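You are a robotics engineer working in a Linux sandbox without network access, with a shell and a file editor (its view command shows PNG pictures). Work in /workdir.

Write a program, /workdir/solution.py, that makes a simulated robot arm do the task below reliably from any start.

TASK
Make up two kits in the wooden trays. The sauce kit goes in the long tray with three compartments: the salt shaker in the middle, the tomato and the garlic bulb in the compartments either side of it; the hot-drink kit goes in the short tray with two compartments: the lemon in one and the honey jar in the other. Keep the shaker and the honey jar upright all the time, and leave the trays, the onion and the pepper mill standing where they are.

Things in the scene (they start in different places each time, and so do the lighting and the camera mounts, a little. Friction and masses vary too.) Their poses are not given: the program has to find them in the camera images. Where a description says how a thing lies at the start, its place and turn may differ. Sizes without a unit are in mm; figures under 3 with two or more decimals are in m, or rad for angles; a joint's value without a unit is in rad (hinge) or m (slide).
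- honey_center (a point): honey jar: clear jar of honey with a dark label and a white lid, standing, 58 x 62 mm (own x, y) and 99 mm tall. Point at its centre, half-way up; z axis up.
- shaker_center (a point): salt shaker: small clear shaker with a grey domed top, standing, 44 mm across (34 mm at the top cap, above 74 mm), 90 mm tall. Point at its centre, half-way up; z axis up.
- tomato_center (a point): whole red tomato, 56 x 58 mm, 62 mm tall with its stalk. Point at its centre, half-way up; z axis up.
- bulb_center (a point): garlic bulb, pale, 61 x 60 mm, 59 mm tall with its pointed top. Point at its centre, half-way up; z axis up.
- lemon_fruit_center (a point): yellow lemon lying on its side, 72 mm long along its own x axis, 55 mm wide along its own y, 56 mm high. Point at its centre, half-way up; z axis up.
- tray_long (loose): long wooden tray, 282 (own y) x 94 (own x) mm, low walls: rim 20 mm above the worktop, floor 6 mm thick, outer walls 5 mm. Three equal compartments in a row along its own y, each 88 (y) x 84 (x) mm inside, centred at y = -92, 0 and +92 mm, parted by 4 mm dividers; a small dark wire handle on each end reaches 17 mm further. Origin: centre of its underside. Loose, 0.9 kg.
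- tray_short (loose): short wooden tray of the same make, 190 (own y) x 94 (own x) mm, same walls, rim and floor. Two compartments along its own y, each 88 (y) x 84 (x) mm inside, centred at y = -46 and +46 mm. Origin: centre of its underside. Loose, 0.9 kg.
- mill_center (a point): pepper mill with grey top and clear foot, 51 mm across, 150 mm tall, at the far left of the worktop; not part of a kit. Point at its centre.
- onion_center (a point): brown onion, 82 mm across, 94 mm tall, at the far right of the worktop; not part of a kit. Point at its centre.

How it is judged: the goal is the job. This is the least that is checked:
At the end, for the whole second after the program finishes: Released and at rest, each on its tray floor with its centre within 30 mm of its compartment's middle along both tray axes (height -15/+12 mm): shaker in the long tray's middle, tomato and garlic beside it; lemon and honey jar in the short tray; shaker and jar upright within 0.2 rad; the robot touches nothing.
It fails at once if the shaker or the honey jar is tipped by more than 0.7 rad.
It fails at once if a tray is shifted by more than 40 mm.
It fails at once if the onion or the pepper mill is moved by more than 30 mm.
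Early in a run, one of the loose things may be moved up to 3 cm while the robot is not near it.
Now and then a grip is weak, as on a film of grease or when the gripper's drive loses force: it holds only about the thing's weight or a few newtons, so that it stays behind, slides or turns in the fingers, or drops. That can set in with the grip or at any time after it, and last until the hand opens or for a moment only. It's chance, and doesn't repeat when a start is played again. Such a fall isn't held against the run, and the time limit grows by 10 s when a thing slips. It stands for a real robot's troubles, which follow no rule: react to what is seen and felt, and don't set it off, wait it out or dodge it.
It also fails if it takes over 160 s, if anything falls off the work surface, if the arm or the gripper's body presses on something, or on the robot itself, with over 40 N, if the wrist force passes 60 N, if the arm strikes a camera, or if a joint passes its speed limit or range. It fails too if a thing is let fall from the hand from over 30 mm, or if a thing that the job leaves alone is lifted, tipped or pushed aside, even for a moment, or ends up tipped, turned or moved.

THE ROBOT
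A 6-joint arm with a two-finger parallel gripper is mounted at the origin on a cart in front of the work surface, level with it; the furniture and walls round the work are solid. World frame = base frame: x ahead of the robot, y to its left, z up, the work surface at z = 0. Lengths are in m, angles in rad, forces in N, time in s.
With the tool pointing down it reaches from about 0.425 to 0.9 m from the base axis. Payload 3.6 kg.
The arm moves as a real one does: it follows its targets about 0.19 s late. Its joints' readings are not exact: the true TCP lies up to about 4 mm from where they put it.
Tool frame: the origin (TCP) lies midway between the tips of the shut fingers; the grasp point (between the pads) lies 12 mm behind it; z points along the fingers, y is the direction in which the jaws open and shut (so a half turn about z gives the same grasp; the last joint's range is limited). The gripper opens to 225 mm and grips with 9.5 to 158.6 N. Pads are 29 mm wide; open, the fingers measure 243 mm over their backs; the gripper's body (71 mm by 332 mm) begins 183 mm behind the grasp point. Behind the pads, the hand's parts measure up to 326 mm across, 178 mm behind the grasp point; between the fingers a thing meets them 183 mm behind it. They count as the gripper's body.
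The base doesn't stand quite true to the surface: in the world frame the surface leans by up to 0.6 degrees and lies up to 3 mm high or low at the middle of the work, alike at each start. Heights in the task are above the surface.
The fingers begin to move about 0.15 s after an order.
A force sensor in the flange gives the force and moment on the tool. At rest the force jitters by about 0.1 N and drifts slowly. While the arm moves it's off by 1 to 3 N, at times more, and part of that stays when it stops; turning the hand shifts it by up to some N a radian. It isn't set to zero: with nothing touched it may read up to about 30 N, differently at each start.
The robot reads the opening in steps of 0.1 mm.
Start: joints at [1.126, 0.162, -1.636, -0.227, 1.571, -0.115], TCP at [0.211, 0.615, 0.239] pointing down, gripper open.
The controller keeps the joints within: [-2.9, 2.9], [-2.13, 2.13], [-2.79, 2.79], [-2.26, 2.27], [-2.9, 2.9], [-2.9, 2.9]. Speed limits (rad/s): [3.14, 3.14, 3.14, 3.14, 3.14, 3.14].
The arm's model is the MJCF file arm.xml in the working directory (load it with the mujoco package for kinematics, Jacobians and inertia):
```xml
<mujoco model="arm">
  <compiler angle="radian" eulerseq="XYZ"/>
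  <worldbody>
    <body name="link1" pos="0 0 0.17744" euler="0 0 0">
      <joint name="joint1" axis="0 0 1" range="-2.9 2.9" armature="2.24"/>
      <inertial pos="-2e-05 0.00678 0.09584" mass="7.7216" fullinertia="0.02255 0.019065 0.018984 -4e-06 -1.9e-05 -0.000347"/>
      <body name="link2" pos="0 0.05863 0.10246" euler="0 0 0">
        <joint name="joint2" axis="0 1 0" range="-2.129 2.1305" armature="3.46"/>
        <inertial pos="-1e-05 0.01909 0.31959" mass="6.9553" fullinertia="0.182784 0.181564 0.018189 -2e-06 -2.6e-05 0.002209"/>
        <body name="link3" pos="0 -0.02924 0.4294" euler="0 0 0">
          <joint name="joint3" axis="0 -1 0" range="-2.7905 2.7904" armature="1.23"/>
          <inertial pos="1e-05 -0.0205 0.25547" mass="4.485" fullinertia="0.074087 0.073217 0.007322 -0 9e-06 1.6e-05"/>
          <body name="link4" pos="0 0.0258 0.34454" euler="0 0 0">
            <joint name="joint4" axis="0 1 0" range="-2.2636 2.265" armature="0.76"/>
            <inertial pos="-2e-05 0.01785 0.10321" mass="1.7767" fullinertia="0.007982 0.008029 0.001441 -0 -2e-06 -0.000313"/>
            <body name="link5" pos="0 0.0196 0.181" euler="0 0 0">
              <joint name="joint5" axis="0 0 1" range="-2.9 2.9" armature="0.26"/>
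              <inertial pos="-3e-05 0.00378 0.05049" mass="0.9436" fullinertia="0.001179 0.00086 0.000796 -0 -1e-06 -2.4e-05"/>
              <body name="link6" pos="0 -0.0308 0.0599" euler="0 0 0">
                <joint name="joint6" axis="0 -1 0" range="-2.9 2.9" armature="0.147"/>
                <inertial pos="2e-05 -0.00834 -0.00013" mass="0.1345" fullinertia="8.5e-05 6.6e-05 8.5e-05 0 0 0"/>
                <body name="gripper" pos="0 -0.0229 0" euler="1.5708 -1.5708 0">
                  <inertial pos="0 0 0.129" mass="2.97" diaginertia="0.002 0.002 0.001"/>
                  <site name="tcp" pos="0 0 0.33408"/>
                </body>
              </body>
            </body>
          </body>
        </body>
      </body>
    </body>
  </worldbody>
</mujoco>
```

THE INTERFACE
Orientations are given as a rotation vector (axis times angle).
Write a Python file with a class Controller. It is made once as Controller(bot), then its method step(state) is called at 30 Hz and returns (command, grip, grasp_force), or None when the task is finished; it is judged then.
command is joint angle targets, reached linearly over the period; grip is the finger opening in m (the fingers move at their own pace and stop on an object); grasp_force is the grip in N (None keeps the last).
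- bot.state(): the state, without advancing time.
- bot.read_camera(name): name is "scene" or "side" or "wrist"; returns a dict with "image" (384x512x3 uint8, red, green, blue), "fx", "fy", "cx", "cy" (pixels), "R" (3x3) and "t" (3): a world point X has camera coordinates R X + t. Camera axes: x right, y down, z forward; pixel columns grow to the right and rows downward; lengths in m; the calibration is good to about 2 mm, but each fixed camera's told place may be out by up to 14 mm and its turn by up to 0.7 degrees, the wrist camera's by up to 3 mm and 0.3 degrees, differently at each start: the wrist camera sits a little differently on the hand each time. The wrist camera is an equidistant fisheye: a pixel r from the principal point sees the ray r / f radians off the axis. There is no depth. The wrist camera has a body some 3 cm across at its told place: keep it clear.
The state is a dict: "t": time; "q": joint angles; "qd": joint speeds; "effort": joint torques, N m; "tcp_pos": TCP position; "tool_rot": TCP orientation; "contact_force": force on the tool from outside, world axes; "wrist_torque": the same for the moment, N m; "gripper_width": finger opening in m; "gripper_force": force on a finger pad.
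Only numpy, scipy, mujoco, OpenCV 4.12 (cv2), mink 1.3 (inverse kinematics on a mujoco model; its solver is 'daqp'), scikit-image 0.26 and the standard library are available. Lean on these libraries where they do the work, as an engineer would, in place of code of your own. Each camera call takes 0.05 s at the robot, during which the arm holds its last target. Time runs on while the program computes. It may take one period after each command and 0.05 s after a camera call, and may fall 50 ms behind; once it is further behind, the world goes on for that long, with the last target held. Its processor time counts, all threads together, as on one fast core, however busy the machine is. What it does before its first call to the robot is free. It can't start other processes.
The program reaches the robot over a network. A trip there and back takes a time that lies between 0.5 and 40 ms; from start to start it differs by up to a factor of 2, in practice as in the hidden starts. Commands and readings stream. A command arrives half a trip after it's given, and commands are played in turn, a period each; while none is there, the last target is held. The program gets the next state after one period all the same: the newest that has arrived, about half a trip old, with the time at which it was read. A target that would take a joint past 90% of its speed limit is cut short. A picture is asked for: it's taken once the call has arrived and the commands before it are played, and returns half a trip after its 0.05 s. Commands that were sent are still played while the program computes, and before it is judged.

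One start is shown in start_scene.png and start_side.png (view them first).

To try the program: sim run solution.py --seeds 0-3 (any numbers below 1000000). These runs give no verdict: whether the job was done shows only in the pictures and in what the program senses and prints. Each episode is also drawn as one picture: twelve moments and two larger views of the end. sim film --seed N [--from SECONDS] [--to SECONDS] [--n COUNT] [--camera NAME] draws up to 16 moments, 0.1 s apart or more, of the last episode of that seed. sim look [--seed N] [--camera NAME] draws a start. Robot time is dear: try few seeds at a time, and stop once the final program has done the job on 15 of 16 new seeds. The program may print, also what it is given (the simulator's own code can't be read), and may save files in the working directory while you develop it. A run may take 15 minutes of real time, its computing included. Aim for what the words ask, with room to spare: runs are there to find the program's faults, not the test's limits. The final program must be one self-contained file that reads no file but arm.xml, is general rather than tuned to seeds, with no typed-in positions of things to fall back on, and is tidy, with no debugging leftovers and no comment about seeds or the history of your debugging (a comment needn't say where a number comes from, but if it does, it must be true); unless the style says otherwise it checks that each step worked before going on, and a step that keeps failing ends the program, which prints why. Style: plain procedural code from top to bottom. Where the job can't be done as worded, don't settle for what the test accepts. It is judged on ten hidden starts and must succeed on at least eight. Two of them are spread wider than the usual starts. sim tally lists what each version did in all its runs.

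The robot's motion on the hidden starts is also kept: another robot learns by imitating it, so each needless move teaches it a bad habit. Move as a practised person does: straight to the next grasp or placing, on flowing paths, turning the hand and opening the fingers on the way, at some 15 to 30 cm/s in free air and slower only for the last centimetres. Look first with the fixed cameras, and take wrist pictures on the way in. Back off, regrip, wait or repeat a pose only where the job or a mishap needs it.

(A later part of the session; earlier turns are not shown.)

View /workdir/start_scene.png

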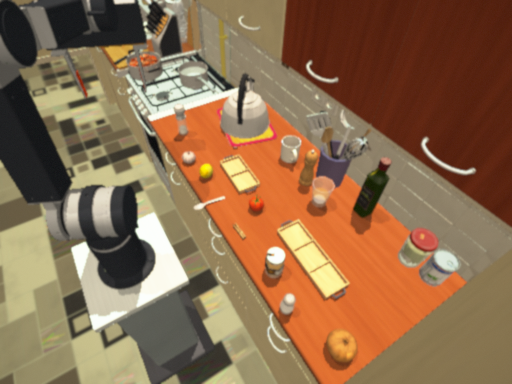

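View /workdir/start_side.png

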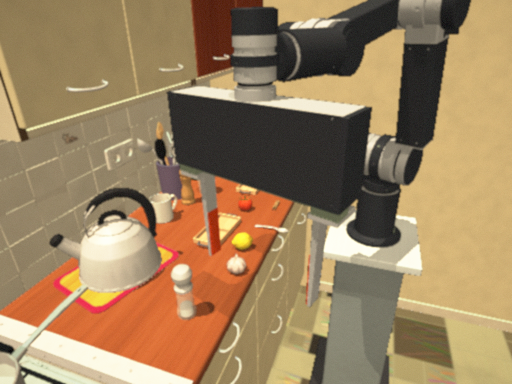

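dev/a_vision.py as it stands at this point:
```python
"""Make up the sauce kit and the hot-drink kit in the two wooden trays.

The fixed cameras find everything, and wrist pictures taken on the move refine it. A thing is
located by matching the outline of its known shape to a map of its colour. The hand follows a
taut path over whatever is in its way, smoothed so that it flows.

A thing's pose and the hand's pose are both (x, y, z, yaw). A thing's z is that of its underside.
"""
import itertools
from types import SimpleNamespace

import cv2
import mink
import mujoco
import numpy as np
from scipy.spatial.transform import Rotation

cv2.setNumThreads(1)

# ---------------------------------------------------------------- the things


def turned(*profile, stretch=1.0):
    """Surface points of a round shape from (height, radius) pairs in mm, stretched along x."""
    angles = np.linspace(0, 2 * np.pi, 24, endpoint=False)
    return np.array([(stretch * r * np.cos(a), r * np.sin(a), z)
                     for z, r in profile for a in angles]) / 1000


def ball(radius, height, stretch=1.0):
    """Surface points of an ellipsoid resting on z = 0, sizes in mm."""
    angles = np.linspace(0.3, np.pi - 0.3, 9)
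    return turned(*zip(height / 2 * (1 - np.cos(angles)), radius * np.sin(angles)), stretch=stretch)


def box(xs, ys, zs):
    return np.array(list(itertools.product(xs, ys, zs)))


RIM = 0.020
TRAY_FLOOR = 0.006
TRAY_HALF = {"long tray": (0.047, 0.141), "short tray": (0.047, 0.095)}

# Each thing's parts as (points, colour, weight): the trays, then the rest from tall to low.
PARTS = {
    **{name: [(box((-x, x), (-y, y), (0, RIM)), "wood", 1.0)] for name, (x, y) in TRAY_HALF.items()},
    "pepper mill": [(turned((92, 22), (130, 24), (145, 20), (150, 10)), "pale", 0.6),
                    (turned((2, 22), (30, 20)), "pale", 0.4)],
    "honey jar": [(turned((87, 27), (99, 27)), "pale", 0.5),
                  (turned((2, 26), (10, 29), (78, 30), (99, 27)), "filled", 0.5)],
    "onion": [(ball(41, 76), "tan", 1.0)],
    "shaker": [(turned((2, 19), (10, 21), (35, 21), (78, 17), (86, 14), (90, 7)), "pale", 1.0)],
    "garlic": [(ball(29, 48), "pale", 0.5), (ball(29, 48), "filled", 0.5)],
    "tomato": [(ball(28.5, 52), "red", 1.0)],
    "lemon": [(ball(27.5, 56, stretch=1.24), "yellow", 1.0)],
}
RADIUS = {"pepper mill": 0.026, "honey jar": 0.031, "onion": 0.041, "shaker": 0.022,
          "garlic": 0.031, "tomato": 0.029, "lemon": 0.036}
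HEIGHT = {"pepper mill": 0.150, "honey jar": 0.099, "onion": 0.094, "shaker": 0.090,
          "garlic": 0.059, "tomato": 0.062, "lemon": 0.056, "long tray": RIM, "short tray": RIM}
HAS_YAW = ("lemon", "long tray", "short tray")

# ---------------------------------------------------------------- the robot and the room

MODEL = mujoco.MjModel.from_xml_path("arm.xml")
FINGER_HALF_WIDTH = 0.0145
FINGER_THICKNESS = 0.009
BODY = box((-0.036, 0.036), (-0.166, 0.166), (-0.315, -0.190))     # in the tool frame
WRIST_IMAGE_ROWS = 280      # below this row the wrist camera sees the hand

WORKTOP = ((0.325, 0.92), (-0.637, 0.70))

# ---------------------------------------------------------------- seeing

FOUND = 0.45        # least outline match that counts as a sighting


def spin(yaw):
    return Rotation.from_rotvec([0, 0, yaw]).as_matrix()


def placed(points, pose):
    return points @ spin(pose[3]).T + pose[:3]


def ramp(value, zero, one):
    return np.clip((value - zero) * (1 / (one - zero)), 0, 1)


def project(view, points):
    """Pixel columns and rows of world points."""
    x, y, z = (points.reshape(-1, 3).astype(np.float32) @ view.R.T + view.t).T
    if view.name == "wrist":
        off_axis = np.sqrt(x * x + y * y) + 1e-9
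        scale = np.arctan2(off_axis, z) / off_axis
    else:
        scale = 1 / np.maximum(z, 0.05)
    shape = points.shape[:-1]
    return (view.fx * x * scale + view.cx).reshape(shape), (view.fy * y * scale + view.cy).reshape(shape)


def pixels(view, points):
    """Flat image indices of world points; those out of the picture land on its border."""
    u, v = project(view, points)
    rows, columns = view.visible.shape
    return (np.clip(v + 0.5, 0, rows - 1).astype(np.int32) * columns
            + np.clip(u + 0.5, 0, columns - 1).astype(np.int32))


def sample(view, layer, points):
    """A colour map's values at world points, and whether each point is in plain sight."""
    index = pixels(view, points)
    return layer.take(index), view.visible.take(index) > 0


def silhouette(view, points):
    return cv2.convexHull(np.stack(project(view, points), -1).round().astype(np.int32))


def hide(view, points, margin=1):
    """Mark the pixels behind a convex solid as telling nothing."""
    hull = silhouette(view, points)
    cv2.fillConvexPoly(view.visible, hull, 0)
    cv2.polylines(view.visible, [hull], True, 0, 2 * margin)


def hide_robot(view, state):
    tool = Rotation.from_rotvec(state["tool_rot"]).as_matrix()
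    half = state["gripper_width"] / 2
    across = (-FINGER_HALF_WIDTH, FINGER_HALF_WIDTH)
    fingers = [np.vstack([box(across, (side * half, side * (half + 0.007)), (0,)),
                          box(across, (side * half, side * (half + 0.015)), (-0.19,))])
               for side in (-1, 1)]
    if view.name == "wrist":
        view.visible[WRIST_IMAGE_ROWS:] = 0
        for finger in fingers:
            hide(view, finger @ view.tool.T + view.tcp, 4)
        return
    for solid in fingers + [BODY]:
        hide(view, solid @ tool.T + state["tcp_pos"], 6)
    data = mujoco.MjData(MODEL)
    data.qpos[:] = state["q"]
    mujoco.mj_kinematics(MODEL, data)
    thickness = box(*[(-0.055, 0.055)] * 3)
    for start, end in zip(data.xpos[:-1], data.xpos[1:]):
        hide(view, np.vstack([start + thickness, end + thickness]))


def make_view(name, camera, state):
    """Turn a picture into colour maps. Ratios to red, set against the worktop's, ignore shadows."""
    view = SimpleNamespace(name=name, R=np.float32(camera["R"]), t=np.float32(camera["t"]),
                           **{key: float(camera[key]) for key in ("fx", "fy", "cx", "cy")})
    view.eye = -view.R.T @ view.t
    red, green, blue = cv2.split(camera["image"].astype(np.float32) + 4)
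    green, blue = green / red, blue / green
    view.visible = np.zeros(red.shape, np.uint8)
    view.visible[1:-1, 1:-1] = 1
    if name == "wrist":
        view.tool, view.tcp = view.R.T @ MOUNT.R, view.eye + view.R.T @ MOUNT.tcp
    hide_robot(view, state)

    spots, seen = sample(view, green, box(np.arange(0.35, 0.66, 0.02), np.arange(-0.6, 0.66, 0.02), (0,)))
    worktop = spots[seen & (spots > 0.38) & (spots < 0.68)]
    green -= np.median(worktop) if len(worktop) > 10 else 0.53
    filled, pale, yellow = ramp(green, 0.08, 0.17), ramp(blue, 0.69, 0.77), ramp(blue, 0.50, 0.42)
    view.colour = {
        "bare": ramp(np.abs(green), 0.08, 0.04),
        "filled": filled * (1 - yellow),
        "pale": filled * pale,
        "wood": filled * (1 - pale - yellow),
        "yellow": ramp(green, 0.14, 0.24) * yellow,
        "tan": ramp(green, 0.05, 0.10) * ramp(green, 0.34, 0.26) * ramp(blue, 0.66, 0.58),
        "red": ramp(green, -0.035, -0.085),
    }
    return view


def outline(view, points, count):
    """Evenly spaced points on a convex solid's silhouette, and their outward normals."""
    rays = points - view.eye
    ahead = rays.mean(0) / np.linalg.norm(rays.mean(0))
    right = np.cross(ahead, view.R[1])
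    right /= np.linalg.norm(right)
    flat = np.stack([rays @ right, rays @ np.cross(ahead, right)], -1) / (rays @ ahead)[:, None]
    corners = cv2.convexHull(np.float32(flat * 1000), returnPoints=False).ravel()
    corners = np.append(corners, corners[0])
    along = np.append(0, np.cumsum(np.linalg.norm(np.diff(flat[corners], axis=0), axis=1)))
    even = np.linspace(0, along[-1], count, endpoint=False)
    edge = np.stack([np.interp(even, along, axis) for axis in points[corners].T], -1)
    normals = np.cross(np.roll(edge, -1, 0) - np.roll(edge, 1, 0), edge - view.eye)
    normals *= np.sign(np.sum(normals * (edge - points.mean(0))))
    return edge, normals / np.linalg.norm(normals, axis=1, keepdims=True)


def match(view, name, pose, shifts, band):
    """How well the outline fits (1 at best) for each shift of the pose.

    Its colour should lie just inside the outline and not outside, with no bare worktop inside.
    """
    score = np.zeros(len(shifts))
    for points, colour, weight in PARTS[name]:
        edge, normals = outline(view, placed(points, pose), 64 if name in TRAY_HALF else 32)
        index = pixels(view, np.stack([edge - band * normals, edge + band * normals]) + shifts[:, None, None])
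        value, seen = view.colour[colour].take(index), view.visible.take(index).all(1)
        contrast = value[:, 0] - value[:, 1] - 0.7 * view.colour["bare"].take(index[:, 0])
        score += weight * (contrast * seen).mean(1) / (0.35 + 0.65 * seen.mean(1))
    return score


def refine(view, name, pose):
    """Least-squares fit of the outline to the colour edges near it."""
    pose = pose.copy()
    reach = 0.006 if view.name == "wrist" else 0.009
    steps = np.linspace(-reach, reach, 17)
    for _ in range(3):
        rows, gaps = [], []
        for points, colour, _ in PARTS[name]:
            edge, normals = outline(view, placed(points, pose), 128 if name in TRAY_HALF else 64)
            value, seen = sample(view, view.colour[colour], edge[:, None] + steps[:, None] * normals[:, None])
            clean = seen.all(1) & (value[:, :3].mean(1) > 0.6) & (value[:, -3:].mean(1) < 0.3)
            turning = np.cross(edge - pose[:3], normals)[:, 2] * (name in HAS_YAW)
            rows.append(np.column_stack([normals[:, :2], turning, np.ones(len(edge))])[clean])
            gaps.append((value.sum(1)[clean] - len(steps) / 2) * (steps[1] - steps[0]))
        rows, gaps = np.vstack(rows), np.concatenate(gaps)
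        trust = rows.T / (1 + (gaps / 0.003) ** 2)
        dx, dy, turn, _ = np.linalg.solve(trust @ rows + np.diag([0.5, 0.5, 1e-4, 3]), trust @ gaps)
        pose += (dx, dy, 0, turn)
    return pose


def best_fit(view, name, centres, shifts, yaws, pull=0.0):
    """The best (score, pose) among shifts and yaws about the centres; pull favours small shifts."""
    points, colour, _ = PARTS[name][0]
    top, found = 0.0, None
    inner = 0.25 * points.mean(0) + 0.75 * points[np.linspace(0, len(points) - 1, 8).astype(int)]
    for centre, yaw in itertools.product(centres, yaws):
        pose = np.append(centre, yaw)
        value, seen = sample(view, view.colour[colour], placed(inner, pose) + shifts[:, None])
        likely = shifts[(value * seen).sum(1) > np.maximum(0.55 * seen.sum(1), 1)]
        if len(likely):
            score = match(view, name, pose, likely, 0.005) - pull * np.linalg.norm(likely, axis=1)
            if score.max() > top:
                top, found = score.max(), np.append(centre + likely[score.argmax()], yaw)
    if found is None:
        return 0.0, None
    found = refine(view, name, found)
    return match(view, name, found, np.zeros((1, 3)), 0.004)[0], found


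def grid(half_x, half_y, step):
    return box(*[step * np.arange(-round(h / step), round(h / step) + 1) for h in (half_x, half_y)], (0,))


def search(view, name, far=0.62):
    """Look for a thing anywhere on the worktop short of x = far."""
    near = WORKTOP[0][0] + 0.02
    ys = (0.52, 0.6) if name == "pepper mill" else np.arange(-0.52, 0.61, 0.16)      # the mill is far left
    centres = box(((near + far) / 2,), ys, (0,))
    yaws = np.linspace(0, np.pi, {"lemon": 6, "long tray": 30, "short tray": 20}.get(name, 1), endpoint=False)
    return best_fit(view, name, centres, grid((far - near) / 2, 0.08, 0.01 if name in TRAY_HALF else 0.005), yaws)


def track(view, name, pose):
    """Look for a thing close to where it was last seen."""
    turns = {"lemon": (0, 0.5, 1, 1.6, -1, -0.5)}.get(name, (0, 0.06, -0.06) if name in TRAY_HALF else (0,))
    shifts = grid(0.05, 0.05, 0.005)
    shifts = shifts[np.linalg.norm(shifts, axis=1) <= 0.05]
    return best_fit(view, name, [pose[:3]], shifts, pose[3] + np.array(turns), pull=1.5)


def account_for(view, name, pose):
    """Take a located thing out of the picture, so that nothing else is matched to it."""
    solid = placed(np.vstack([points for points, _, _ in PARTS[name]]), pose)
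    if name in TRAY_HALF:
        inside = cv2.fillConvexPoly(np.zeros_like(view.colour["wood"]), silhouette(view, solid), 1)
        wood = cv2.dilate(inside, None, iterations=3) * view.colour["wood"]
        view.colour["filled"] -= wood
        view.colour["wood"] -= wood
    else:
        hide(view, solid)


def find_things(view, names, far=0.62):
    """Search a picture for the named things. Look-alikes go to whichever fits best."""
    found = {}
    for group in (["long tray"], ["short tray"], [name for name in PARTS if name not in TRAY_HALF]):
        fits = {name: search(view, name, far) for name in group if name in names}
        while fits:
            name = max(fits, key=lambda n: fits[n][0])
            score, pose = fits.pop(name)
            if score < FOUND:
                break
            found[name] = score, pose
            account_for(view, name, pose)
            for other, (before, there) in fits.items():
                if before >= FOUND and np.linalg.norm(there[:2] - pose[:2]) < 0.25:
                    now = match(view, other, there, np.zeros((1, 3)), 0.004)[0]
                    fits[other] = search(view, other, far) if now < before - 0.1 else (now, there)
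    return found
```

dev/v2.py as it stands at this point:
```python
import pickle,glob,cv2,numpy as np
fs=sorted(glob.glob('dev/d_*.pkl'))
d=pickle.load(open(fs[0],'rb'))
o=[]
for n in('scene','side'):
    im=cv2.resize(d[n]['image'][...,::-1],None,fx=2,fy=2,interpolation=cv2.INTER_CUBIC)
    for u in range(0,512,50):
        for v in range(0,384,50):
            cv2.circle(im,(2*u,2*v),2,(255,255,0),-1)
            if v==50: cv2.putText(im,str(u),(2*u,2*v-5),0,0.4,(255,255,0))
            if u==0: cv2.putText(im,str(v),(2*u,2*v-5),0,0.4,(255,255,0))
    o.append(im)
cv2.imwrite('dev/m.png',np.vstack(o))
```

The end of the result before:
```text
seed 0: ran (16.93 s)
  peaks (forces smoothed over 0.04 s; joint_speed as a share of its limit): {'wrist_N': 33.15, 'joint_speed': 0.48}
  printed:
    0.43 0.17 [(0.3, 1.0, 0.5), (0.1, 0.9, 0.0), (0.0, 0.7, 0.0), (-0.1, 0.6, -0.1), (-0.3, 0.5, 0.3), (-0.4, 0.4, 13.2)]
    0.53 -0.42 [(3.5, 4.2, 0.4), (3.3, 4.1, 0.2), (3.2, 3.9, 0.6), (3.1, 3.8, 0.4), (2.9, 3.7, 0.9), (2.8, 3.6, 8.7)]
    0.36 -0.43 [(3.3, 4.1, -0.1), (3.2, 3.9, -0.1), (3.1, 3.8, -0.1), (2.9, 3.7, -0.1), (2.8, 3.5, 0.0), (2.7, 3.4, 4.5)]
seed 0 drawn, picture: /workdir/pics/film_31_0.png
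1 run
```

```bash
cd /workdir; cat > solution.py <<'E'
"""Make up the sauce kit and the hot-drink kit in the two wooden trays.

The fixed cameras find everything, and wrist pictures taken on the move refine it. A thing is
located by matching the outline of its known shape to a map of its colour. A lead point takes
the taut path over whatever is in the way, and the hand follows it through a smoothing filter.

Poses are (x, y, z, yaw). A thing's z is that of its underside; the hand's is that of the TCP.
Functions that move the arm are generators which yield one command per period.
"""
import itertools
from collections import deque
from types import SimpleNamespace

import cv2
import mink
import mujoco
import numpy as np
from scipy.spatial.transform import Rotation

cv2.setNumThreads(1)


class GiveUp(Exception):
    """A step keeps failing."""


# ---------------------------------------------------------------- shapes

def turned(*profile, stretch=1.0):
    """Surface points of a round shape from (height, radius) pairs in mm, stretched along x."""
    angles = np.linspace(0, 2 * np.pi, 24, endpoint=False)
    return np.array([(stretch * r * np.cos(a), r * np.sin(a), z)
                     for z, r in profile for a in angles]) / 1000


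def ball(radius, height, stretch=1.0):
    """Surface points of an ellipsoid resting on z = 0, sizes in mm."""
    angles = np.linspace(0.3, np.pi - 0.3, 9)
    return turned(*zip(height / 2 * (1 - np.cos(angles)), radius * np.sin(angles)), stretch=stretch)


def box(xs, ys, zs):
    return np.array(list(itertools.product(xs, ys, zs)), float)


def grid(half_x, half_y, step):
    xs, ys = (step * np.arange(-round(half / step), round(half / step) + 1) for half in (half_x, half_y))
    return box(xs, ys, (0,))


def spin(yaw):
    return Rotation.from_rotvec([0, 0, yaw]).as_matrix()


def placed(points, pose):
    return points @ spin(pose[3]).T + pose[:3]


def apart(a, b):
    """Horizontal distance between two poses."""
    return np.hypot(a[0] - b[0], a[1] - b[1])


def ramp(value, zero, one):
    return np.clip((value - zero) * (1 / (one - zero)), 0, 1)


# ---------------------------------------------------------------- the things

RIM = 0.020
TRAY_FLOOR = 0.006
TRAY_HALF = {"long tray": (0.047, 0.141), "short tray": (0.047, 0.095)}

# Each thing's parts as (points, colour, weight): the trays, then the rest from tall to low.
PARTS = {
    **{name: [(box((-x, x), (-y, y), (0, RIM)), "wood", 1.0)] for name, (x, y) in TRAY_HALF.items()},
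    "pepper mill": [(turned((92, 22), (130, 24), (145, 20), (150, 10)), "pale", 0.6),
                    (turned((2, 22), (30, 20)), "pale", 0.4)],
    "honey jar": [(turned((87, 27), (99, 27)), "pale", 0.5),
                  (turned((2, 26), (10, 29), (78, 30), (99, 27)), "filled", 0.5)],
    "onion": [(ball(41, 76), "tan", 1.0)],
    "shaker": [(turned((2, 19), (10, 21), (35, 21), (78, 17), (86, 14), (90, 7)), "pale", 1.0)],
    "garlic": [(ball(29, 48), "pale", 0.5), (ball(29, 48), "filled", 0.5)],
    "tomato": [(ball(28.5, 52), "red", 1.0)],
    "lemon": [(ball(27.5, 56, stretch=1.24), "yellow", 1.0)],
}
HAS_YAW = ("lemon", "long tray", "short tray")
WIDTH = {"pepper mill": 0.051, "honey jar": 0.062, "onion": 0.082, "shaker": 0.044,
         "garlic": 0.061, "tomato": 0.058, "lemon": 0.056}
LEMON_LENGTH = 0.072
HEIGHT = {"pepper mill": 0.150, "honey jar": 0.099, "onion": 0.094, "shaker": 0.090,
          "garlic": 0.059, "tomato": 0.062, "lemon": 0.056, "long tray": RIM, "short tray": RIM}

# Height of the fingertips above a kit item's underside; they stay above the rim when it is placed.
GRASP_HEIGHT = {"honey jar": 0.045, "shaker": 0.035, "garlic": 0.018, "tomato": 0.019, "lemon": 0.020}
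KIT = tuple(GRASP_HEIGHT)
UPRIGHT = ("honey jar", "shaker")

# ---------------------------------------------------------------- the robot and the room

MODEL = mujoco.MjModel.from_xml_path("arm.xml")
PERIOD = 1 / 30
FINGER_HALF_WIDTH = 0.0145
FINGER_THICKNESS = 0.009
BODY = box((-0.036, 0.036), (-0.166, 0.166), (-0.315, -0.190))      # in the tool frame
WRIST_HEIGHT = 0.42         # of the top of the wrist above the TCP
WRIST_IMAGE_ROWS = 280      # below this row the wrist camera sees the hand

WORK_X = (0.345, 0.665)     # the strip of worktop that is searched
SIDE_WALL_Y = -0.637
WRIST_MAX_X = 0.535         # keeps the wrist clear of the wall cabinets and their handles
# Tall scenery along the back of the worktop that the gripper's body keeps out of: (x from, y from, y to).
SCENERY = ((0.64, 0.34, 0.70), (0.76, -0.64, 0.70))

GRIP_FORCE = 16.0
TRAVEL_SPEED = 0.28
VERTICAL_SPEED = 0.20
TURN_SPEED = 1.4
HEADROOM = 0.035            # over things on the way; it includes what smoothing cuts off corners
RELEASE_GAP = 0.0015
BUMP_FORCE = 7.0
SMOOTHING = np.convolve(np.ones(8) / 8, np.ones(7) / 7)
MAX_TRIES = 5


def surface(y):
    """Height of the worktop as the robot reads it, measured by touch."""
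    return 0.0016 - 0.0042 * y


# ---------------------------------------------------------------- pictures

def project(view, points):
    """Pixel columns and rows of world points."""
    x, y, z = (points.reshape(-1, 3).astype(np.float32) @ view.R.T + view.t).T
    if view.name == "wrist":
        off_axis = np.sqrt(x * x + y * y) + 1e-9
        scale = np.arctan2(off_axis, z) / off_axis
    else:
        scale = 1 / np.maximum(z, 0.05)
    shape = points.shape[:-1]
    return (view.fx * x * scale + view.cx).reshape(shape), (view.fy * y * scale + view.cy).reshape(shape)


def pixels(view, points):
    """Flat image indices of world points; those out of the picture land on its border."""
    u, v = project(view, points)
    rows, columns = view.visible.shape
    return (np.clip(v + 0.5, 0, rows - 1).astype(np.int32) * columns
            + np.clip(u + 0.5, 0, columns - 1).astype(np.int32))


def sample(view, layer, points):
    """A colour map's values at world points, and whether each point is in plain sight."""
    index = pixels(view, points)
    return layer.take(index), view.visible.take(index) > 0


def silhouette(view, points):
    return cv2.convexHull(np.stack(project(view, points), -1).round().astype(np.int32))


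def hide(view, points, margin=1):
    """Mark the pixels behind a convex solid as telling nothing."""
    hull = silhouette(view, points)
    cv2.fillConvexPoly(view.visible, hull, 0)
    cv2.polylines(view.visible, [hull], True, 0, 2 * margin)


def hide_robot(view, state):
    half = state["gripper_width"] / 2
    across = (-FINGER_HALF_WIDTH, FINGER_HALF_WIDTH)
    for side in (-1, 1):
        finger = np.vstack([box(across, (side * half, side * (half + 0.007)), (0,)),
                            box(across, (side * half, side * (half + 0.015)), (-0.19,))])
        hide(view, finger @ view.tool.T + view.tcp, 4)
    if view.name != "wrist":
        hide(view, BODY @ view.tool.T + view.tcp, 6)
        data = mujoco.MjData(MODEL)
        data.qpos[:] = state["q"]
        mujoco.mj_kinematics(MODEL, data)
        girth = box(*[(-0.055, 0.055)] * 3)
        for start, end in itertools.pairwise(data.xpos):
            hide(view, np.vstack([start + girth, end + girth]))


def colour_maps(view, image):
    """Memberships (0 to 1) of each material, from ratios of channels, which shadows leave alone."""
    red, green, blue = cv2.split(image.astype(np.float32) + 4)
    green, blue = green / red, blue / green
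    spots, seen = sample(view, green, grid(0.15, 0.6, 0.03) + (0.5, 0, 0))
    worktop = spots[seen & (spots > 0.38) & (spots < 0.68)]
    green -= np.median(worktop) if len(worktop) > 10 else 0.53
    filled, pale, yellow = ramp(green, 0.08, 0.17), ramp(blue, 0.69, 0.77), ramp(blue, 0.50, 0.42)
    redder = ramp(green, -0.025, -0.075)
    return {"bare": ramp(green, 0.08, 0.04) * (1 - redder),
            "filled": filled * (1 - yellow),
            "pale": filled * pale,
            "wood": filled * (1 - pale - yellow),
            "yellow": ramp(green, 0.14, 0.24) * yellow,
            "tan": ramp(green, 0.05, 0.10) * ramp(green, 0.34, 0.26) * ramp(blue, 0.66, 0.58),
            "red": redder}


def take_picture(arm, name):
    """A camera's calibration and colour maps, with the robot masked out."""
    camera = arm.bot.read_camera(name)
    view = SimpleNamespace(name=name, R=np.float32(camera["R"]), t=np.float32(camera["t"]),
                           **{key: float(camera[key]) for key in ("fx", "fy", "cx", "cy")})
    view.eye = -view.R.T @ view.t
    view.tool, view.tcp = Rotation.from_rotvec(arm.state["tool_rot"]).as_matrix(), arm.state["tcp_pos"]
    image = camera["image"]
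    if name == "wrist":
        # The mount, noted while the arm is still, gives the hand's pose at the instant of a picture.
        arm.mount = arm.mount or (view.R @ view.tool, view.R @ (view.tcp - view.eye))
        view.tool, view.tcp = view.R.T @ arm.mount[0], view.eye + view.R.T @ arm.mount[1]
        image = image[:WRIST_IMAGE_ROWS]
    view.band = 0.004 if name == "wrist" else 0.005
    view.visible = np.zeros(image.shape[:2], np.uint8)
    view.visible[1:-1, 1:-1] = 1
    hide_robot(view, arm.state)
    view.colour = colour_maps(view, image)
    return view


# ---------------------------------------------------------------- finding things in a picture

FOUND = 0.45        # least outline match that counts as a sighting
SURE = 0.65


def outline(view, points, count):
    """Evenly spaced points on a convex solid's silhouette, and their outward normals."""
    rays = points - view.eye
    ahead = rays.mean(0) / np.linalg.norm(rays.mean(0))
    right = np.cross(ahead, view.R[1])
    right /= np.linalg.norm(right)
    flat = np.stack([rays @ right, rays @ np.cross(ahead, right)], -1) / (rays @ ahead)[:, None]
    corners = cv2.convexHull(np.float32(flat * 1000), returnPoints=False).ravel()
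    corners = np.append(corners, corners[0])
    along = np.append(0, np.cumsum(np.linalg.norm(np.diff(flat[corners], axis=0), axis=1)))
    even = np.linspace(0, along[-1], count, endpoint=False)
    edge = np.stack([np.interp(even, along, axis) for axis in points[corners].T], -1)
    normals = np.cross(np.roll(edge, -1, 0) - np.roll(edge, 1, 0), edge - view.eye)
    normals *= np.sign(np.sum(normals * (edge - points.mean(0))))
    return edge, normals / np.linalg.norm(normals, axis=1, keepdims=True)


def match(view, name, pose, shifts=np.zeros((1, 3))):
    """How well the outline fits (1 at best) for each shift of the pose.

    Its colour should lie just inside the outline and not outside, with no bare worktop inside.
    """
    score = np.zeros(len(shifts))
    for points, colour, weight in PARTS[name]:
        edge, normals = outline(view, placed(points, pose), 64 if name in TRAY_HALF else 32)
        probes = np.stack([edge - view.band * normals, edge + view.band * normals])
        index = pixels(view, probes + shifts[:, None, None])
        value, seen = view.colour[colour].take(index), view.visible.take(index).all(1)
        contrast = value[:, 0] - value[:, 1] - 0.7 * view.colour["bare"].take(index[:, 0])
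        score += weight * (contrast * seen).mean(1) / (0.35 + 0.65 * seen.mean(1))
    return score


def refine(view, name, pose):
    """Least-squares fit of the outline to the colour edges near it. Returns (score, pose)."""
    pose = pose.copy()
    steps = np.linspace(-1.7, 1.7, 17) * view.band
    for _ in range(3):
        rows, gaps = [], []
        for points, colour, _ in PARTS[name]:
            edge, normals = outline(view, placed(points, pose), 128 if name in TRAY_HALF else 64)
            value, seen = sample(view, view.colour[colour], edge[:, None] + steps[:, None] * normals[:, None])
            clean = seen.all(1) & (value[:, :3].mean(1) > 0.6) & (value[:, -3:].mean(1) < 0.3)
            turning = np.cross(edge - pose[:3], normals)[:, 2] * (name in HAS_YAW)
            rows.append(np.column_stack([normals[:, :2], turning, np.ones(len(edge))])[clean])
            gaps.append((value.sum(1)[clean] - len(steps) / 2) * (steps[1] - steps[0]))
        rows, gaps = np.vstack(rows), np.concatenate(gaps)
        weighted = rows.T / (1 + (gaps / 0.003) ** 2)
        dx, dy, turn, _ = np.linalg.solve(weighted @ rows + np.diag([0.5, 0.5, 1e-4, 3]), weighted @ gaps)
        pose += (dx, dy, 0, turn)
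        if np.hypot(dx, dy) < 0.0007 and abs(turn) < 0.02:
            break
    return match(view, name, pose)[0], pose


def best_fit(view, name, centres, shifts, yaws, pull=0.0):
    """The best (score, pose) among shifts and yaws about the centres; pull favours small shifts."""
    points, colour, _ = PARTS[name][0]
    inner = 0.25 * points.mean(0) + 0.75 * points[np.linspace(0, len(points) - 1, 8).astype(int)]
    top, found = 0.0, None
    for centre, yaw in itertools.product(centres, yaws):
        pose = np.append(centre, yaw)
        value, seen = sample(view, view.colour[colour], placed(inner, pose) + shifts[:, None])
        likely = shifts[(value * seen).sum(1) > np.maximum(0.55 * seen.sum(1), 1)]
        if len(likely):
            score = match(view, name, pose, likely) - pull * np.linalg.norm(likely, axis=1)
            if score.max() > top:
                top, found = score.max(), np.append(centre + likely[score.argmax()], yaw)
    return (0.0, None) if found is None else refine(view, name, found)


def search(view, name):
    """Look for a thing anywhere on the working strip; the mill only at its far left."""
    ys = (0.52, 0.6) if name == "pepper mill" else np.arange(-0.52, 0.61, 0.16)
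    centres = [(np.mean(WORK_X), y, surface(y)) for y in ys]
    yaws = np.linspace(0, np.pi, {"lemon": 4, "long tray": 30, "short tray": 20}.get(name, 1), endpoint=False)
    shifts = grid(np.ptp(WORK_X) / 2, 0.08, 0.01 if name in TRAY_HALF else 0.005)
    return best_fit(view, name, centres, shifts, yaws)


def track(view, name, pose):
    """Look for a thing where it was last seen, and within 5 cm if it isn't there."""
    here = refine(view, name, pose)
    if here[0] > (0.9 if name == "lemon" else 0.75):
        return here
    turns = (0, 0.06, -0.06) if name in TRAY_HALF else (0, 0.8, 1.6, -0.8) if name == "lemon" else (0,)
    shifts = grid(0.05, 0.05, 0.005)
    shifts = shifts[np.linalg.norm(shifts, axis=1) <= 0.05]
    near = best_fit(view, name, [pose[:3]], shifts, pose[3] + np.array(turns), pull=1.5)
    return near if near[0] > here[0] + 0.05 else here


def account_for(view, name, pose):
    """Take a located thing out of the picture, so that nothing else is matched to it."""
    solid = placed(np.vstack([points for points, _, _ in PARTS[name]]), pose)
    if name in TRAY_HALF:
        inside = cv2.fillConvexPoly(np.zeros_like(view.visible), silhouette(view, solid), 1)
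        wood = cv2.dilate(inside, None, iterations=3) * view.colour["wood"]
        view.colour["filled"] -= wood
        view.colour["wood"] -= wood
    else:
        hide(view, solid)


def find_things(view, names):
    """Search a picture for the named things; look-alikes go to whichever fits best."""
    found = {}
    for group in (["long tray"], ["short tray"], WIDTH):
        fits = {name: search(view, name) for name in group if name in names}
        while fits:
            name = max(fits, key=lambda other: fits[other][0])
            score, pose = fits.pop(name)
            if score < FOUND:
                break
            found[name] = score, pose
            account_for(view, name, pose)
            for other, (before, there) in fits.items():
                if before >= FOUND and apart(there, pose) < 0.25:
                    now = match(view, other, there)[0]
                    fits[other] = search(view, other) if now < before - 0.1 else (now, there)
    return found


# ---------------------------------------------------------------- keeping track of the things

def gap_to(name, pose, spots):
    """Horizontal distance from spots (..., 2) to a thing's footprint, a tray's handles included."""
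    local = np.abs((spots - pose[:2]) @ spin(pose[3])[:2, :2])
    if name in TRAY_HALF:
        half = TRAY_HALF[name]
        return np.minimum(*[np.linalg.norm(np.maximum(local - size, 0), axis=-1)
                            for size in (half, (0.032, half[1] + 0.017))])
    if name == "lemon":
        local = np.maximum(local - ((LEMON_LENGTH - WIDTH[name]) / 2, 0), 0)
    return np.linalg.norm(local, axis=-1) - WIDTH[name] / 2


def note(arm, name, pose):
    """Record a thing's pose, resting on the worktop or on a tray's floor."""
    in_tray = name in KIT and any(gap_to(tray, arm.things[tray], pose[:2]) == 0
                                  for tray in TRAY_HALF if tray in arm.things)
    arm.things[name] = np.array([pose[0], pose[1], surface(pose[1]) + TRAY_FLOOR * in_tray, pose[3]])


def survey(arm):
    """Find the things not yet located, with the fixed cameras."""
    sightings = []
    for camera in ("scene", "side"):
        view = take_picture(arm, camera)
        for name in PARTS:
            if name in arm.things:
                score, pose = track(view, name, arm.things[name])
                account_for(view, name, pose if score > FOUND else arm.things[name])
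        wanted = [name for name in (PARTS if camera == "scene" else WIDTH) if name not in arm.things]
        # The side camera sees the worktop at a shallow angle, so it counts for less.
        sightings += [(score - 0.15 * (camera == "side"), name, pose)
                      for name, (score, pose) in find_things(view, wanted).items()]
    for _, name, pose in sorted(sightings, key=lambda sighting: -sighting[0]):
        taken = name in WIDTH and any(apart(pose, arm.things[other]) < 0.035
                                      for other in WIDTH if other in arm.things)
        if name not in arm.things and not taken:
            note(arm, name, pose)


def check_load(arm, view):
    """See how far below the fingertips the held thing hangs, as it may have slid."""
    yaw = np.arctan2(view.tool[1, 0], view.tool[0, 0])
    pose = np.append(view.tcp + view.tool[:, 2] * arm.hang, yaw)
    slides = np.arange(0, HEIGHT[arm.held] - arm.hang, 0.003)
    score = match(view, arm.held, pose, slides[:, None] * view.tool[:, 2])
    if len(slides) and score.max() > max(FOUND, score[0] + 0.2):
        slide = slides[score > score.max() - 0.05].mean()
        arm.hang += slide
        pose[:3] += slide * view.tool[:, 2]
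    account_for(view, arm.held, pose)


def look(arm):
    """Take a wrist picture and update everything in it. Returns the names of the things seen."""
    view = take_picture(arm, "wrist")
    seen, missed = set(), [name for name in WIDTH if name not in arm.things and name != arm.held]
    for name in PARTS:
        if name == "pepper mill" and arm.held:
            check_load(arm, view)
        if name not in arm.things:
            continue
        in_sight = sample(view, view.visible, placed(PARTS[name][0][0], arm.things[name]))[1].mean()
        score, pose = track(view, name, arm.things[name]) if in_sight > 0.2 else (0.0, None)
        if score > FOUND:
            note(arm, name, pose)
            seen.add(name)
        elif in_sight > 0.9 and name in KIT and name not in arm.confirmed:
            missed.append(name)
            continue
        account_for(view, name, arm.things[name])
    for name, (score, pose) in find_things(view, missed).items():
        if score > SURE:
            note(arm, name, pose)
            seen.add(name)
    arm.confirmed |= seen
    return seen


# ---------------------------------------------------------------- choosing what to do

def slot_pose(arm, slot):
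    tray, offset = slot
    pose = arm.things[tray]
    x, y, _ = placed(np.array([0, offset, 0]), pose)
    return np.array([x, y, surface(y) + TRAY_FLOOR, pose[3]])


def in_slot(arm, name, slot):
    middle = slot_pose(arm, slot)
    offset = (arm.things[name][:3] - middle[:3]) @ spin(middle[3])
    return np.abs(offset[:2]).max() < min(0.024, 0.048 - WIDTH[name] / 2)


def finger_spots(centres, yaws, opening):
    """Points (..., 6, 2) along the backs of both fingers."""
    half = opening / 2 + FINGER_THICKNESS
    x, y, _ = box((-FINGER_HALF_WIDTH, 0, FINGER_HALF_WIDTH), (-half, half), (0,)).T
    cos, sin = np.cos(yaws)[..., None], np.sin(yaws)[..., None]
    return np.stack([cos * x - sin * y, sin * x + cos * y], -1) + centres[..., None, :2]


def finger_room(arm, name, centre, yaws, others):
    """Free space behind fingers that are shut on a thing at the centre, for each yaw."""
    spots = finger_spots(centre, yaws, WIDTH[name])
    gaps = [gap_to(other, arm.things[other], spots).min(-1)
            for other in others if other != name and other in arm.things]
    return np.min(gaps + [np.full(np.shape(yaws), 0.05)], axis=0)


def body_cost(x, y, yaws):
    """Penalty for bringing the gripper's body close to the side wall or the scenery."""
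    cos, sin = np.abs(np.cos(yaws)), np.abs(np.sin(yaws))
    half_x, half_y = BODY[-1, :2]
    reach_x, reach_y = half_x * cos + half_y * sin, half_x * sin + half_y * cos
    depth = SIDE_WALL_Y - (y - reach_y)
    for from_x, from_y, to_y in SCENERY:
        depth = np.maximum(depth, np.minimum(x + reach_x - from_x,
                                             np.minimum(y + reach_y - from_y, to_y - y + reach_y)))
    return (np.maximum(depth + 0.025, 0) / 0.008) ** 2


def turn_cost(start, start_yaws, end, end_yaws):
    """Cost of going from one place and yaw to another: the turn, and the body's sweep on the way."""
    turn = end_yaws - start_yaws
    sweep = [body_cost(*(start[:2] + share * (end[:2] - start[:2])), start_yaws + share * turn)
             for share in (0.15, 0.4, 0.6, 0.85, 1.0)]
    beyond_range = np.abs(end_yaws - np.arctan2(end[1], end[0])) > 2.4
    return np.abs(turn) + np.max(sweep, axis=0) + 1000 * beyond_range


def cramp_cost(room):
    return (np.maximum(0.024 - room, 0) / 0.007) ** 2


def yaw_choices(arm):
    return arm.lead[3] + np.radians(np.arange(-180, 181, 5))


def plan_grasp(arm, name, slot):
    """The hand's pose and opening for picking a thing up, and how awkward that grasp is."""
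    thing, target, yaws = arm.things[name], slot_pose(arm, slot), yaw_choices(arm)
    room = finger_room(arm, name, thing, yaws, WIDTH)
    rim_room = finger_room(arm, name, thing, yaws, TRAY_HALF)
    awkward = cramp_cost(room)
    if name not in UPRIGHT:
        awkward += np.minimum(cramp_cost(rim_room), 2.5)
    skew = np.abs(np.sin(yaws - thing[3])) * (name == "lemon")
    awkward += (skew / 0.25) ** 2
    onward = (turn_cost(thing, yaws[:, None], target, yaws[None, :])
              + cramp_cost(finger_room(arm, name, target, yaws, WIDTH)))
    cost = turn_cost(arm.lead, arm.lead[3], thing, yaws) + awkward + onward.min(1) + 0.15 * np.abs(yaws)
    best = cost.argmin()

    spare = np.clip(room[best] / 2, 0.005, 0.012)
    opening = WIDTH[name] + (LEMON_LENGTH - WIDTH["lemon"]) * skew[best] ** 2 + 2 * spare
    z = thing[2] + GRASP_HEIGHT[name]
    if rim_room[best] < spare + 0.005:
        z = max(z, surface(thing[1]) + RIM + 0.004 + 0.04 * lean(thing[0]))
    return np.array([thing[0], thing[1], z, yaws[best]]), opening, awkward[best]


def plan_release(arm, slot, lean_at_grasp):
    """The hand's pose for letting go of the held thing in a compartment."""
    target, yaws = slot_pose(arm, slot), yaw_choices(arm)
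    cost = (turn_cost(arm.lead, arm.lead[3], target, yaws)
            + cramp_cost(finger_room(arm, arm.held, target, yaws, WIDTH)))
    tilt = abs(lean(target[0]) - lean_at_grasp)
    z = max(target[2] + arm.hang + RELEASE_GAP + 0.03 * tilt,
            surface(target[1]) + RIM + 0.004 + 0.04 * lean(target[0]))
    return np.array([target[0], target[1], z, yaws[cost.argmin()]])


def choose_next(arm):
    """The next (item, slot) of the shortest round that finishes both kits; None if none is left."""
    rounds = []
    for sauce, drink in itertools.product((1, -1), repeat=2):
        slots = {"shaker": ("long tray", 0.0),
                 "tomato": ("long tray", 0.092 * sauce), "garlic": ("long tray", -0.092 * sauce),
                 "lemon": ("short tray", 0.046 * drink), "honey jar": ("short tray", -0.046 * drink)}
        ends = {name: slot_pose(arm, slots[name]) for name in KIT
                if name in arm.things and not in_slot(arm, name, slots[name])}
        if not ends:
            return None
        carry = sum(apart(arm.things[name], ends[name]) + 5 for name in ends)
        between = {(a, b): apart(ends[a], arm.things[b]) for a in ends for b in ends}
        for first in ends:
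            rest = min(sum(between[pair] for pair in itertools.pairwise((first, *order)))
                       for order in itertools.permutations(set(ends) - {first}))
            occupied = any(gap_to(other, arm.things[other], ends[first][:2]) < 0.032
                           for other in ends if other != first)
            rounds.append((carry + apart(arm.lead, arm.things[first]) + rest + 3 * occupied, first, slots[first]))
    # A cramped item waits, as its neighbours may be cleared away first.
    shortest = {name: (cost, slot) for cost, name, slot in sorted(rounds, reverse=True)}
    name = min(shortest, key=lambda item: shortest[item][0] + 0.1 * plan_grasp(arm, item, shortest[item][1])[2])
    return name, shortest[name][1]


# ---------------------------------------------------------------- moving

def lean(x):
    """How far the hand leans back from upright, to keep the wrist in front of the wall cabinets."""
    return np.arcsin(0.005 * np.logaddexp(0, (x - WRIST_MAX_X) / 0.005) / WRIST_HEIGHT)


def tick(arm):
    """Send one command along the smoothed trail of the lead point."""
    arm.trail.append(arm.lead.copy())
    pose = SMOOTHING @ np.array(arm.trail)
    rotation = Rotation.from_euler("xzy", [np.pi, pose[3], -lean(pose[0])]).as_matrix()
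    arm.task.set_target(mink.SE3.from_rotation_and_translation(mink.SO3.from_matrix(rotation), pose[:3]))
    for _ in range(2):
        arm.joints.integrate_inplace(mink.solve_ik(arm.joints, [arm.task], 1.0, "daqp", damping=1e-6), 1.0)
    arm.state = yield arm.joints.q.copy(), arm.grip, GRIP_FORCE
    arm.forces.append(arm.state["contact_force"][2])


def wait(arm, seconds, until=lambda: False):
    """Let the hand finish its move until the condition holds. Returns whether it did in time."""
    for _ in range(round(seconds / PERIOD)):
        if until():
            return True
        yield from tick(arm)
    return until()


def halt(arm):
    """Stop at once, at the height the hand has now."""
    arm.lead[2] = arm.state["tcp_pos"][2] + 0.001
    for pose in arm.trail:
        pose[2] = arm.lead[2]


def bumped(arm):
    return arm.forces[-1] - np.median(arm.forces) > BUMP_FORCE


def lowest_safe(arm, poses, margin=0.015):
    """Height of the TCP at which the fingers and their load just clear everything, for each pose."""
    opening = max(arm.state["gripper_width"], arm.grip)
    spots = finger_spots(poses, poses[:, 3], opening)
    top = np.full(len(poses), 0.012)        # small things lying flat
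    for name, pose in arm.things.items():
        gap = np.minimum(gap_to(name, pose, spots).min(-1), gap_to(name, pose, poses[:, :2]) - opening / 2 - 0.005)
        near = gap < margin + 0.025 * (name not in arm.confirmed)
        top[near] = np.maximum(top[near], pose[2] + HEIGHT[name])
    return top + arm.hang


def hand_is_clear(arm):
    """Whether the fingertips are above the things around them."""
    here = np.append(arm.state["tcp_pos"], arm.trail[0][3])
    return here[2] > lowest_safe(arm, here[None], 0.005)[0] + 0.004


def step_across(arm, goal):
    """Advance the lead point on the taut path to just above the goal. Returns whether it is there."""
    span = goal - arm.lead
    length = max(apart(goal, arm.lead), abs(span[3]) * TRAVEL_SPEED / TURN_SPEED, 1e-5)
    shares = np.linspace(0, 1, int(length / 0.008) + 2)
    rise = np.maximum(lowest_safe(arm, arm.lead + shares[:, None] * span) + HEADROOM, goal[2]) - arm.lead[2]
    if rise[0] > 0.004:
        arm.lead[2] += min(rise.max(), VERTICAL_SPEED * PERIOD)
        return False
    if length < 1e-4:
        return True
    slope = np.max(rise[1:] / (shares[1:] * length))
    speed = VERTICAL_SPEED + (TRAVEL_SPEED - VERTICAL_SPEED) / np.hypot(1, slope)
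    share = min(1.0, speed * PERIOD / np.hypot(1, slope) / length)
    span[2] = slope * length
    arm.lead += share * span
    return share == 1.0


def step_down(arm, goal, slowest):
    """Lower the lead point towards the goal, easing off near it. Returns whether it is there."""
    span = goal - arm.lead
    speed = np.clip(slowest + 7 * (-span[2] - 0.005), slowest, VERTICAL_SPEED)
    limit = np.array([0.08, 0.08, speed, 0.8]) * PERIOD
    arm.lead += np.clip(span, -limit, limit)
    return bool(np.all(np.abs(span) <= limit))


def move_to(arm, goal):
    """Go to a pose above the things and come to rest there."""
    while not step_across(arm, goal):
        yield from tick(arm)
    yield from wait(arm, 1.0, lambda: np.linalg.norm(arm.state["tcp_pos"] - arm.lead[:3]) < 0.005)


# ---------------------------------------------------------------- picking and placing

def approach(arm, name, slot):
    """Fly to above a thing, looking on the way in. Returns the grasp, or None if there is none to make."""
    grasp, opening, _ = plan_grasp(arm, name, slot)
    left, early_looks, late_looks = False, 0, 0
    while late_looks < 4:
        there = step_across(arm, grasp)
        yield from tick(arm)
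        left = left or hand_is_clear(arm) or there and arm.state["tcp_pos"][2] > arm.lead[2] - 0.01
        if not left:
            continue
        arm.grip = opening
        distance = apart(arm.state["tcp_pos"], grasp)
        ready = there and abs(arm.state["gripper_width"] - opening) < 0.04
        if ready and distance < (0.11, 0.04, 0.01, 0.01)[late_looks]:
            late_looks += 1
        elif early_looks == 0 or early_looks == 1 and name not in arm.confirmed and distance < 0.22:
            early_looks += 1 + (distance < 0.3)
            ready = False
        else:
            continue
        seen = look(arm)
        if in_slot(arm, name, slot):
            return None
        before = grasp
        grasp, opening, _ = plan_grasp(arm, name, slot)
        if ready and name in seen and apart(grasp, before) < 0.008 and abs(grasp[3] - before[3]) < 0.2:
            arm.grip = opening
            return grasp
    print(f"The {name} is not where it was expected.")
    del arm.things[name]
    return None


def pick(arm, name, grasp):
    """Come down on a thing and grip it. Returns whether it is in the fingers."""
    while not step_down(arm, grasp, 0.12) or arm.state["tcp_pos"][2] > grasp[2] + 0.006:
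        yield from tick(arm)
        if bumped(arm):
            halt(arm)
            print(f"The fingers touched something on the way down to the {name}.")
            return False
    opening, arm.grip = arm.grip, 0.0
    widths = deque([0.0, 1.0], maxlen=3)
    for _ in range(45):
        yield from tick(arm)
        widths.append(arm.state["gripper_width"])
        if np.ptp(widths) < 0.0005 and widths[-1] < opening - 0.003:
            break
    if abs(widths[-1] - WIDTH[name]) > 0.016:
        print(f"The fingers did not close properly on the {name}.")
        arm.grip = opening
        yield from wait(arm, 1.0, lambda: arm.state["gripper_width"] > opening - 0.003)
        return False
    arm.held, arm.hang = name, grasp[2] - arm.things.pop(name)[2]
    arm.confirmed.discard(name)
    return True


def still_held(arm):
    """If the fingers are closing further, wait to see whether they stop on the thing."""
    if arm.state["gripper_width"] > arm.held_width - 0.005:
        return True
    while abs(arm.state["gripper_width"] - arm.held_width) > 0.0005:
        arm.held_width = arm.state["gripper_width"]
        yield from wait(arm, 2 * PERIOD)
        if arm.state["gripper_width"] < 0.006:
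            return False
    look(arm)
    return True


def place(arm, slot):
    """Carry the held thing to its compartment and let go. Returns whether it stayed in the hand."""
    name, start, hang = arm.held, arm.lead.copy(), arm.hang
    arm.held_width = arm.state["gripper_width"]
    goal = plan_release(arm, slot, lean(start[0]))
    # Tall things go straight up by their height, so that one that stays behind isn't dragged over.
    lifted = start[2] - hang + HEIGHT[name] + 0.025 if name in UPRIGHT else start[2]
    while arm.lead[2] < lifted:
        arm.lead[2] += VERTICAL_SPEED * PERIOD
        yield from tick(arm)

    checked, late_looks = False, 0
    while True:
        there = step_across(arm, goal)
        yield from tick(arm)
        if not (yield from still_held(arm)):
            return False
        tcp = arm.state["tcp_pos"]
        ready = there and apart(tcp, goal) < (0.11, 0.04, 0.01)[late_looks]
        if ready or not checked and tcp[2] > start[2] + 0.025:
            checked, before = True, goal
            seen = look(arm)
            goal = plan_release(arm, slot, lean(start[0]))
            late_looks += ready
            if ready and slot[0] in seen and np.linalg.norm(goal[:3] - before[:3]) < 0.008:
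                break
            if late_looks == 3:
                break

    # A thing that has slid is lowered by feel.
    slid = arm.hang - hang
    goal[2] -= min(slid, 0.008)
    while not step_down(arm, goal, 0.02 if slid else 0.05) or arm.state["tcp_pos"][2] > goal[2] + 0.002:
        yield from tick(arm)
        if bumped(arm):
            halt(arm)
            break
        if arm.state["gripper_width"] < 0.006:
            return False

    width = arm.state["gripper_width"]
    spare = np.clip(finger_room(arm, name, goal, goal[3], WIDTH) / 2, 0.004, 0.008)
    arm.grip = max(width, WIDTH[name]) + 2 * spare
    if not (yield from wait(arm, 1.5, lambda: arm.state["gripper_width"] > width + 0.002)):
        raise GiveUp(f"the fingers do not open to release the {name}")
    arm.held, arm.hang = None, 0.0
    note(arm, name, goal)
    return True


def recover(arm, name):
    """Find a thing that is out of sight: from above the last place, then along the worktop."""
    x, y, _ = arm.state["tcp_pos"]
    for spot in ((min(x, 0.5), y, 0.15, arm.lead[3]), (0.44, 0.3, 0.15, 0.0), (0.44, -0.3, 0.15, 0.0)):
        yield from move_to(arm, np.array(spot))
        if name not in look(arm):
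            survey(arm)
        if name in arm.things:
            return
    raise GiveUp(f"the {name} cannot be found")


def make_kits(arm):
    """The whole job."""
    survey(arm)
    for tray in TRAY_HALF:
        if tray not in arm.things:
            raise GiveUp(f"the {tray} cannot be found")
    look(arm)

    tries = dict.fromkeys(KIT, 0)
    while True:
        choice = choose_next(arm)
        if choice is None:
            yield from move_to(arm, arm.lead.copy())
            look(arm)
            choice = choose_next(arm)
        if choice is None:
            unsure = [name for name in KIT if name not in arm.confirmed or name not in arm.things]
            if not unsure:
                print("Both kits are made up.")
                return
            name, slot = unsure[0], None
        else:
            name, slot = choice
        tries[name] += 1
        if tries[name] > MAX_TRIES:
            raise GiveUp(f"the {name} is not in its compartment after {MAX_TRIES} tries")

        if slot is None:
            arm.things.pop(name, None)
        else:
            grasp = yield from approach(arm, name, slot)
            if grasp is not None and (yield from pick(arm, name, grasp)) and not (yield from place(arm, slot)):
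                print(f"The {name} slipped out of the fingers.")
                arm.held, arm.hang, arm.grip = None, 0.0, arm.state["gripper_width"]
        if name not in arm.things:
            yield from recover(arm, name)


def run(bot, state):
    tool = Rotation.from_rotvec(state["tool_rot"]).as_matrix()
    start = np.append(state["tcp_pos"], np.arctan2(tool[1, 0], tool[0, 0]))
    arm = SimpleNamespace(
        bot=bot, state=state, mount=None, forces=deque([state["contact_force"][2]], maxlen=15),
        joints=mink.Configuration(MODEL, state["q"]), task=mink.FrameTask("tcp", "site", 1.0, 1.0),
        lead=start, trail=deque([start.copy() for _ in SMOOTHING], maxlen=len(SMOOTHING)),
        grip=state["gripper_width"], held=None, held_width=0.0, hang=0.0,
        things={}, confirmed=set())
    try:
        yield from make_kits(arm)
    except GiveUp as reason:
        print(f"Stopped: {reason}.")


class Controller:
    def __init__(self, bot):
        self.bot = bot
        self.job = None

    def step(self, state):
        try:
            if self.job is None:
                self.job = run(self.bot, state)
                return next(self.job)
            return self.job.send(state)
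        except StopIteration:
            return None
E
cat > dev/shim.py <<'E'

import pickle as _pk, time as _tm, os as _os
_L=dict(log=[],pics=[],ev=[]);_A=[None]
_tp=take_picture
def take_picture(arm,name):
    _A[0]=arm;b=arm.bot
    class B:
        def read_camera(s,n):
            c=b.read_camera(n);_L['pics'].append(dict(name=n,cam=c,state=arm.state,held=arm.held,hang=arm.hang,prior={k:v.copy() for k,v in arm.things.items()},fits={}));return c
    arm.bot=B();v=_tp(arm,name);arm.bot=b;return v
_tr=track
def track(view,name,pose):
    r=_tr(view,name,pose);_L['pics'][-1]['fits'][name]=r;return r
_ft=find_things
def find_things(view,names):
    r=_ft(view,names);_L['pics'][-1]['fits'].update(r);return r
def _w(n):
    f=globals()[n]
    def g(arm,*a):
        t=arm.state['t'];r=yield from f(arm,*a)
        _L['ev'].append((n,t,arm.state['t'],a,r,arm.state['gripper_width'],arm.hang));return r
    globals()[n]=g
for _n in('approach','pick','place','recover'):_w(_n)
_C=Controller
class Controller(_C):
    def step(s,st):
        if s.job is None: s.fn='/workdir/dev/r_%d.pkl'%(_tm.time()*1000%1e9)  ;print(s.fn)
        t=_tm.process_time();r=_C.step(s,st);a=_A[0]
        _L['log'].append((st,a.lead.copy(),a.grip,_tm.process_time()-t,a.held,a.hang))
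        _L['things']=dict(a.things)
        if len(_L['log'])==1: s.f=open(s.fn,'wb')
        _pk.dump(_L,s.f);s.f.flush()
        for k in('log','pics','ev'):_L[k]=[]
        _L['log']=[None]
        return r
E
cat > dev/go.sh <<'E'
#!/bin/bash
cd /workdir; cat solution.py dev/shim.py > dev/logged.py; sim run dev/logged.py --seeds $1
E
chmod +x dev/go.sh
cat > dev/fake.py <<'E'
# kinematic dry run on a saved start: fixed pictures real, wrist looks stubbed
import pickle,glob,sys,time
exec(open('solution.py').read())
np.set_printoptions(precision=3,suppress=True)
_look=look
for f in sorted(glob.glob('dev/d_*.pkl')):
    d=pickle.load(open(f,'rb'));A=[None];n=[0]
    class Bot:
        def read_camera(s,n):return d[n]
    def look(arm):
        n[0]+=1
        if A[0] is None: A[0]=arm;return _look(arm)
        arm.confirmed|=set(arm.things);return set(arm.things)
    c=Controller(Bot());st=dict(d['state']);D=mujoco.MjData(MODEL);q1=st['q'].copy();q=q1.copy();k=0;mx=0;tm=0;ys=[];wall=1;wx=0
    while True:
        t=time.time();r=c.step(st)
        if k:tm=max(tm,time.time()-t)
        if r is None or k>4000:break
        k+=1;q1+=(r[0]-q1)*.26;dq=(q1-q)*.26;q=q+dq;mx=max(mx,abs(dq).max()*30)
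        D.qpos[:]=q;mujoco.mj_kinematics(MODEL,D);p=D.site_xpos[0].copy();a=A[0];R=D.site_xmat[0].reshape(3,3)
        w=st['gripper_width'];w+=np.clip(r[1]-w,-.0045,.0045)
        near=a.held or next((m for m in KIT if m in a.things and apart(a.things[m],p)<.01 and p[2]<.06),None)
        if near:w=max(w,WIDTH[near])
        st=dict(st,t=k/30,q=q,tcp_pos=p,gripper_width=w,tool_rot=Rotation.from_matrix(R).as_rotvec());ys.append(a.lead[3])
        wall=min(wall,(BODY@R.T+p)[:,1].min()+.637);wx=max(wx,(p-.43*R[:,2])[0])
    print(k/30,'looks',n,'qd %.2f cpu %.0f turn %.1f wall %.3f wristx %.3f'%(mx,tm*1e3,abs(np.diff(ys)).sum(),wall,wx),len(A[0].things))
E
OMP_NUM_THREADS=1 python dev/fake.py 2>&1 | grep -v Both
```

```text
24.766666666666666 looks [22] qd 0.92 cpu 39 turn 1.6 wall 0.161 wristx 0.535 9
25.6 looks [22] qd 1.55 cpu 44 turn 0.9 wall 0.191 wristx 0.535 9
24.0 looks [22] qd 1.20 cpu 43 turn 2.1 wall 0.173 wristx 0.531 9
28.1 looks [22] qd 1.05 cpu 45 turn 1.6 wall 0.095 wristx 0.536 9
27.0 looks [22] qd 1.34 cpu 34 turn 2.5 wall 0.127 wristx 0.530 9
23.666666666666668 looks [22] qd 0.75 cpu 51 turn 1.1 wall 0.066 wristx 0.533 9
25.333333333333332 looks [22] qd 1.14 cpu 45 turn 2.1 wall 0.026 wristx 0.536 9
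25.4 looks [22] qd 0.78 cpu 50 turn 0.7 wall 0.098 wristx 0.532 9
25.433333333333334 looks [22] qd 0.73 cpu 52 turn 1.1 wall 0.057 wristx 0.536 9
23.9 looks [22] qd 0.77 cpu 32 turn 0.2 wall 0.208 wristx 0.535 9
25.8 looks [22] qd 1.57 cpu 37 turn 2.1 wall 0.026 wristx 0.536 9
24.166666666666668 looks [22] qd 1.40 cpu 46 turn 3.2 wall 0.051 wristx 0.522 9
25.333333333333332 looks [22] qd 1.17 cpu 39 turn 1.7 wall 0.109 wristx 0.530 9
24.733333333333334 looks [22] qd 0.76 cpu 34 turn 0.5 wall 0.166 wristx 0.535 9
24.1 looks [22] qd 1.51 cpu 49 turn 1.9 wall 0.104 wristx 0.535 9
27.266666666666666 looks [22] qd 1.35 cpu 64 turn 1.6 wall 0.050 wristx 0.533 9
23.533333333333335 looks [22] qd 1.58 cpu 50 turn 2.0 wall 0.249 wristx 0.536 9
23.4 looks [22] qd 0.86 cpu 46 turn 0.9 wall 0.083 wristx 0.524 9
24.933333333333334 looks [22] qd 0.75 cpu 34 turn 1.0 wall 0.103 wristx 0.536 9
25.633333333333333 looks [22] qd 0.82 cpu 41 turn 1.0 wall 0.180 wristx 0.535 9
26.1 looks [22] qd 0.83 cpu 32 turn 1.0 wall 0.053 wristx 0.535 9
22.033333333333335 looks [22] qd 0.82 cpu 28 turn 0.6 wall 0.306 wristx 0.529 9
23.9 looks [22] qd 0.74 cpu 32 turn 1.3 wall 0.065 wristx 0.535 9
23.966666666666665 looks [22] qd 0.88 cpu 38 turn 1.5 wall 0.025 wristx 0.535 9
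27.766666666666666 looks [24] qd 1.63 cpu 206 turn 3.2 wall 0.132 wristx 0.530 9
24.8 looks [22] qd 1.52 cpu 29 turn 2.5 wall 0.106 wristx 0.534 9
```

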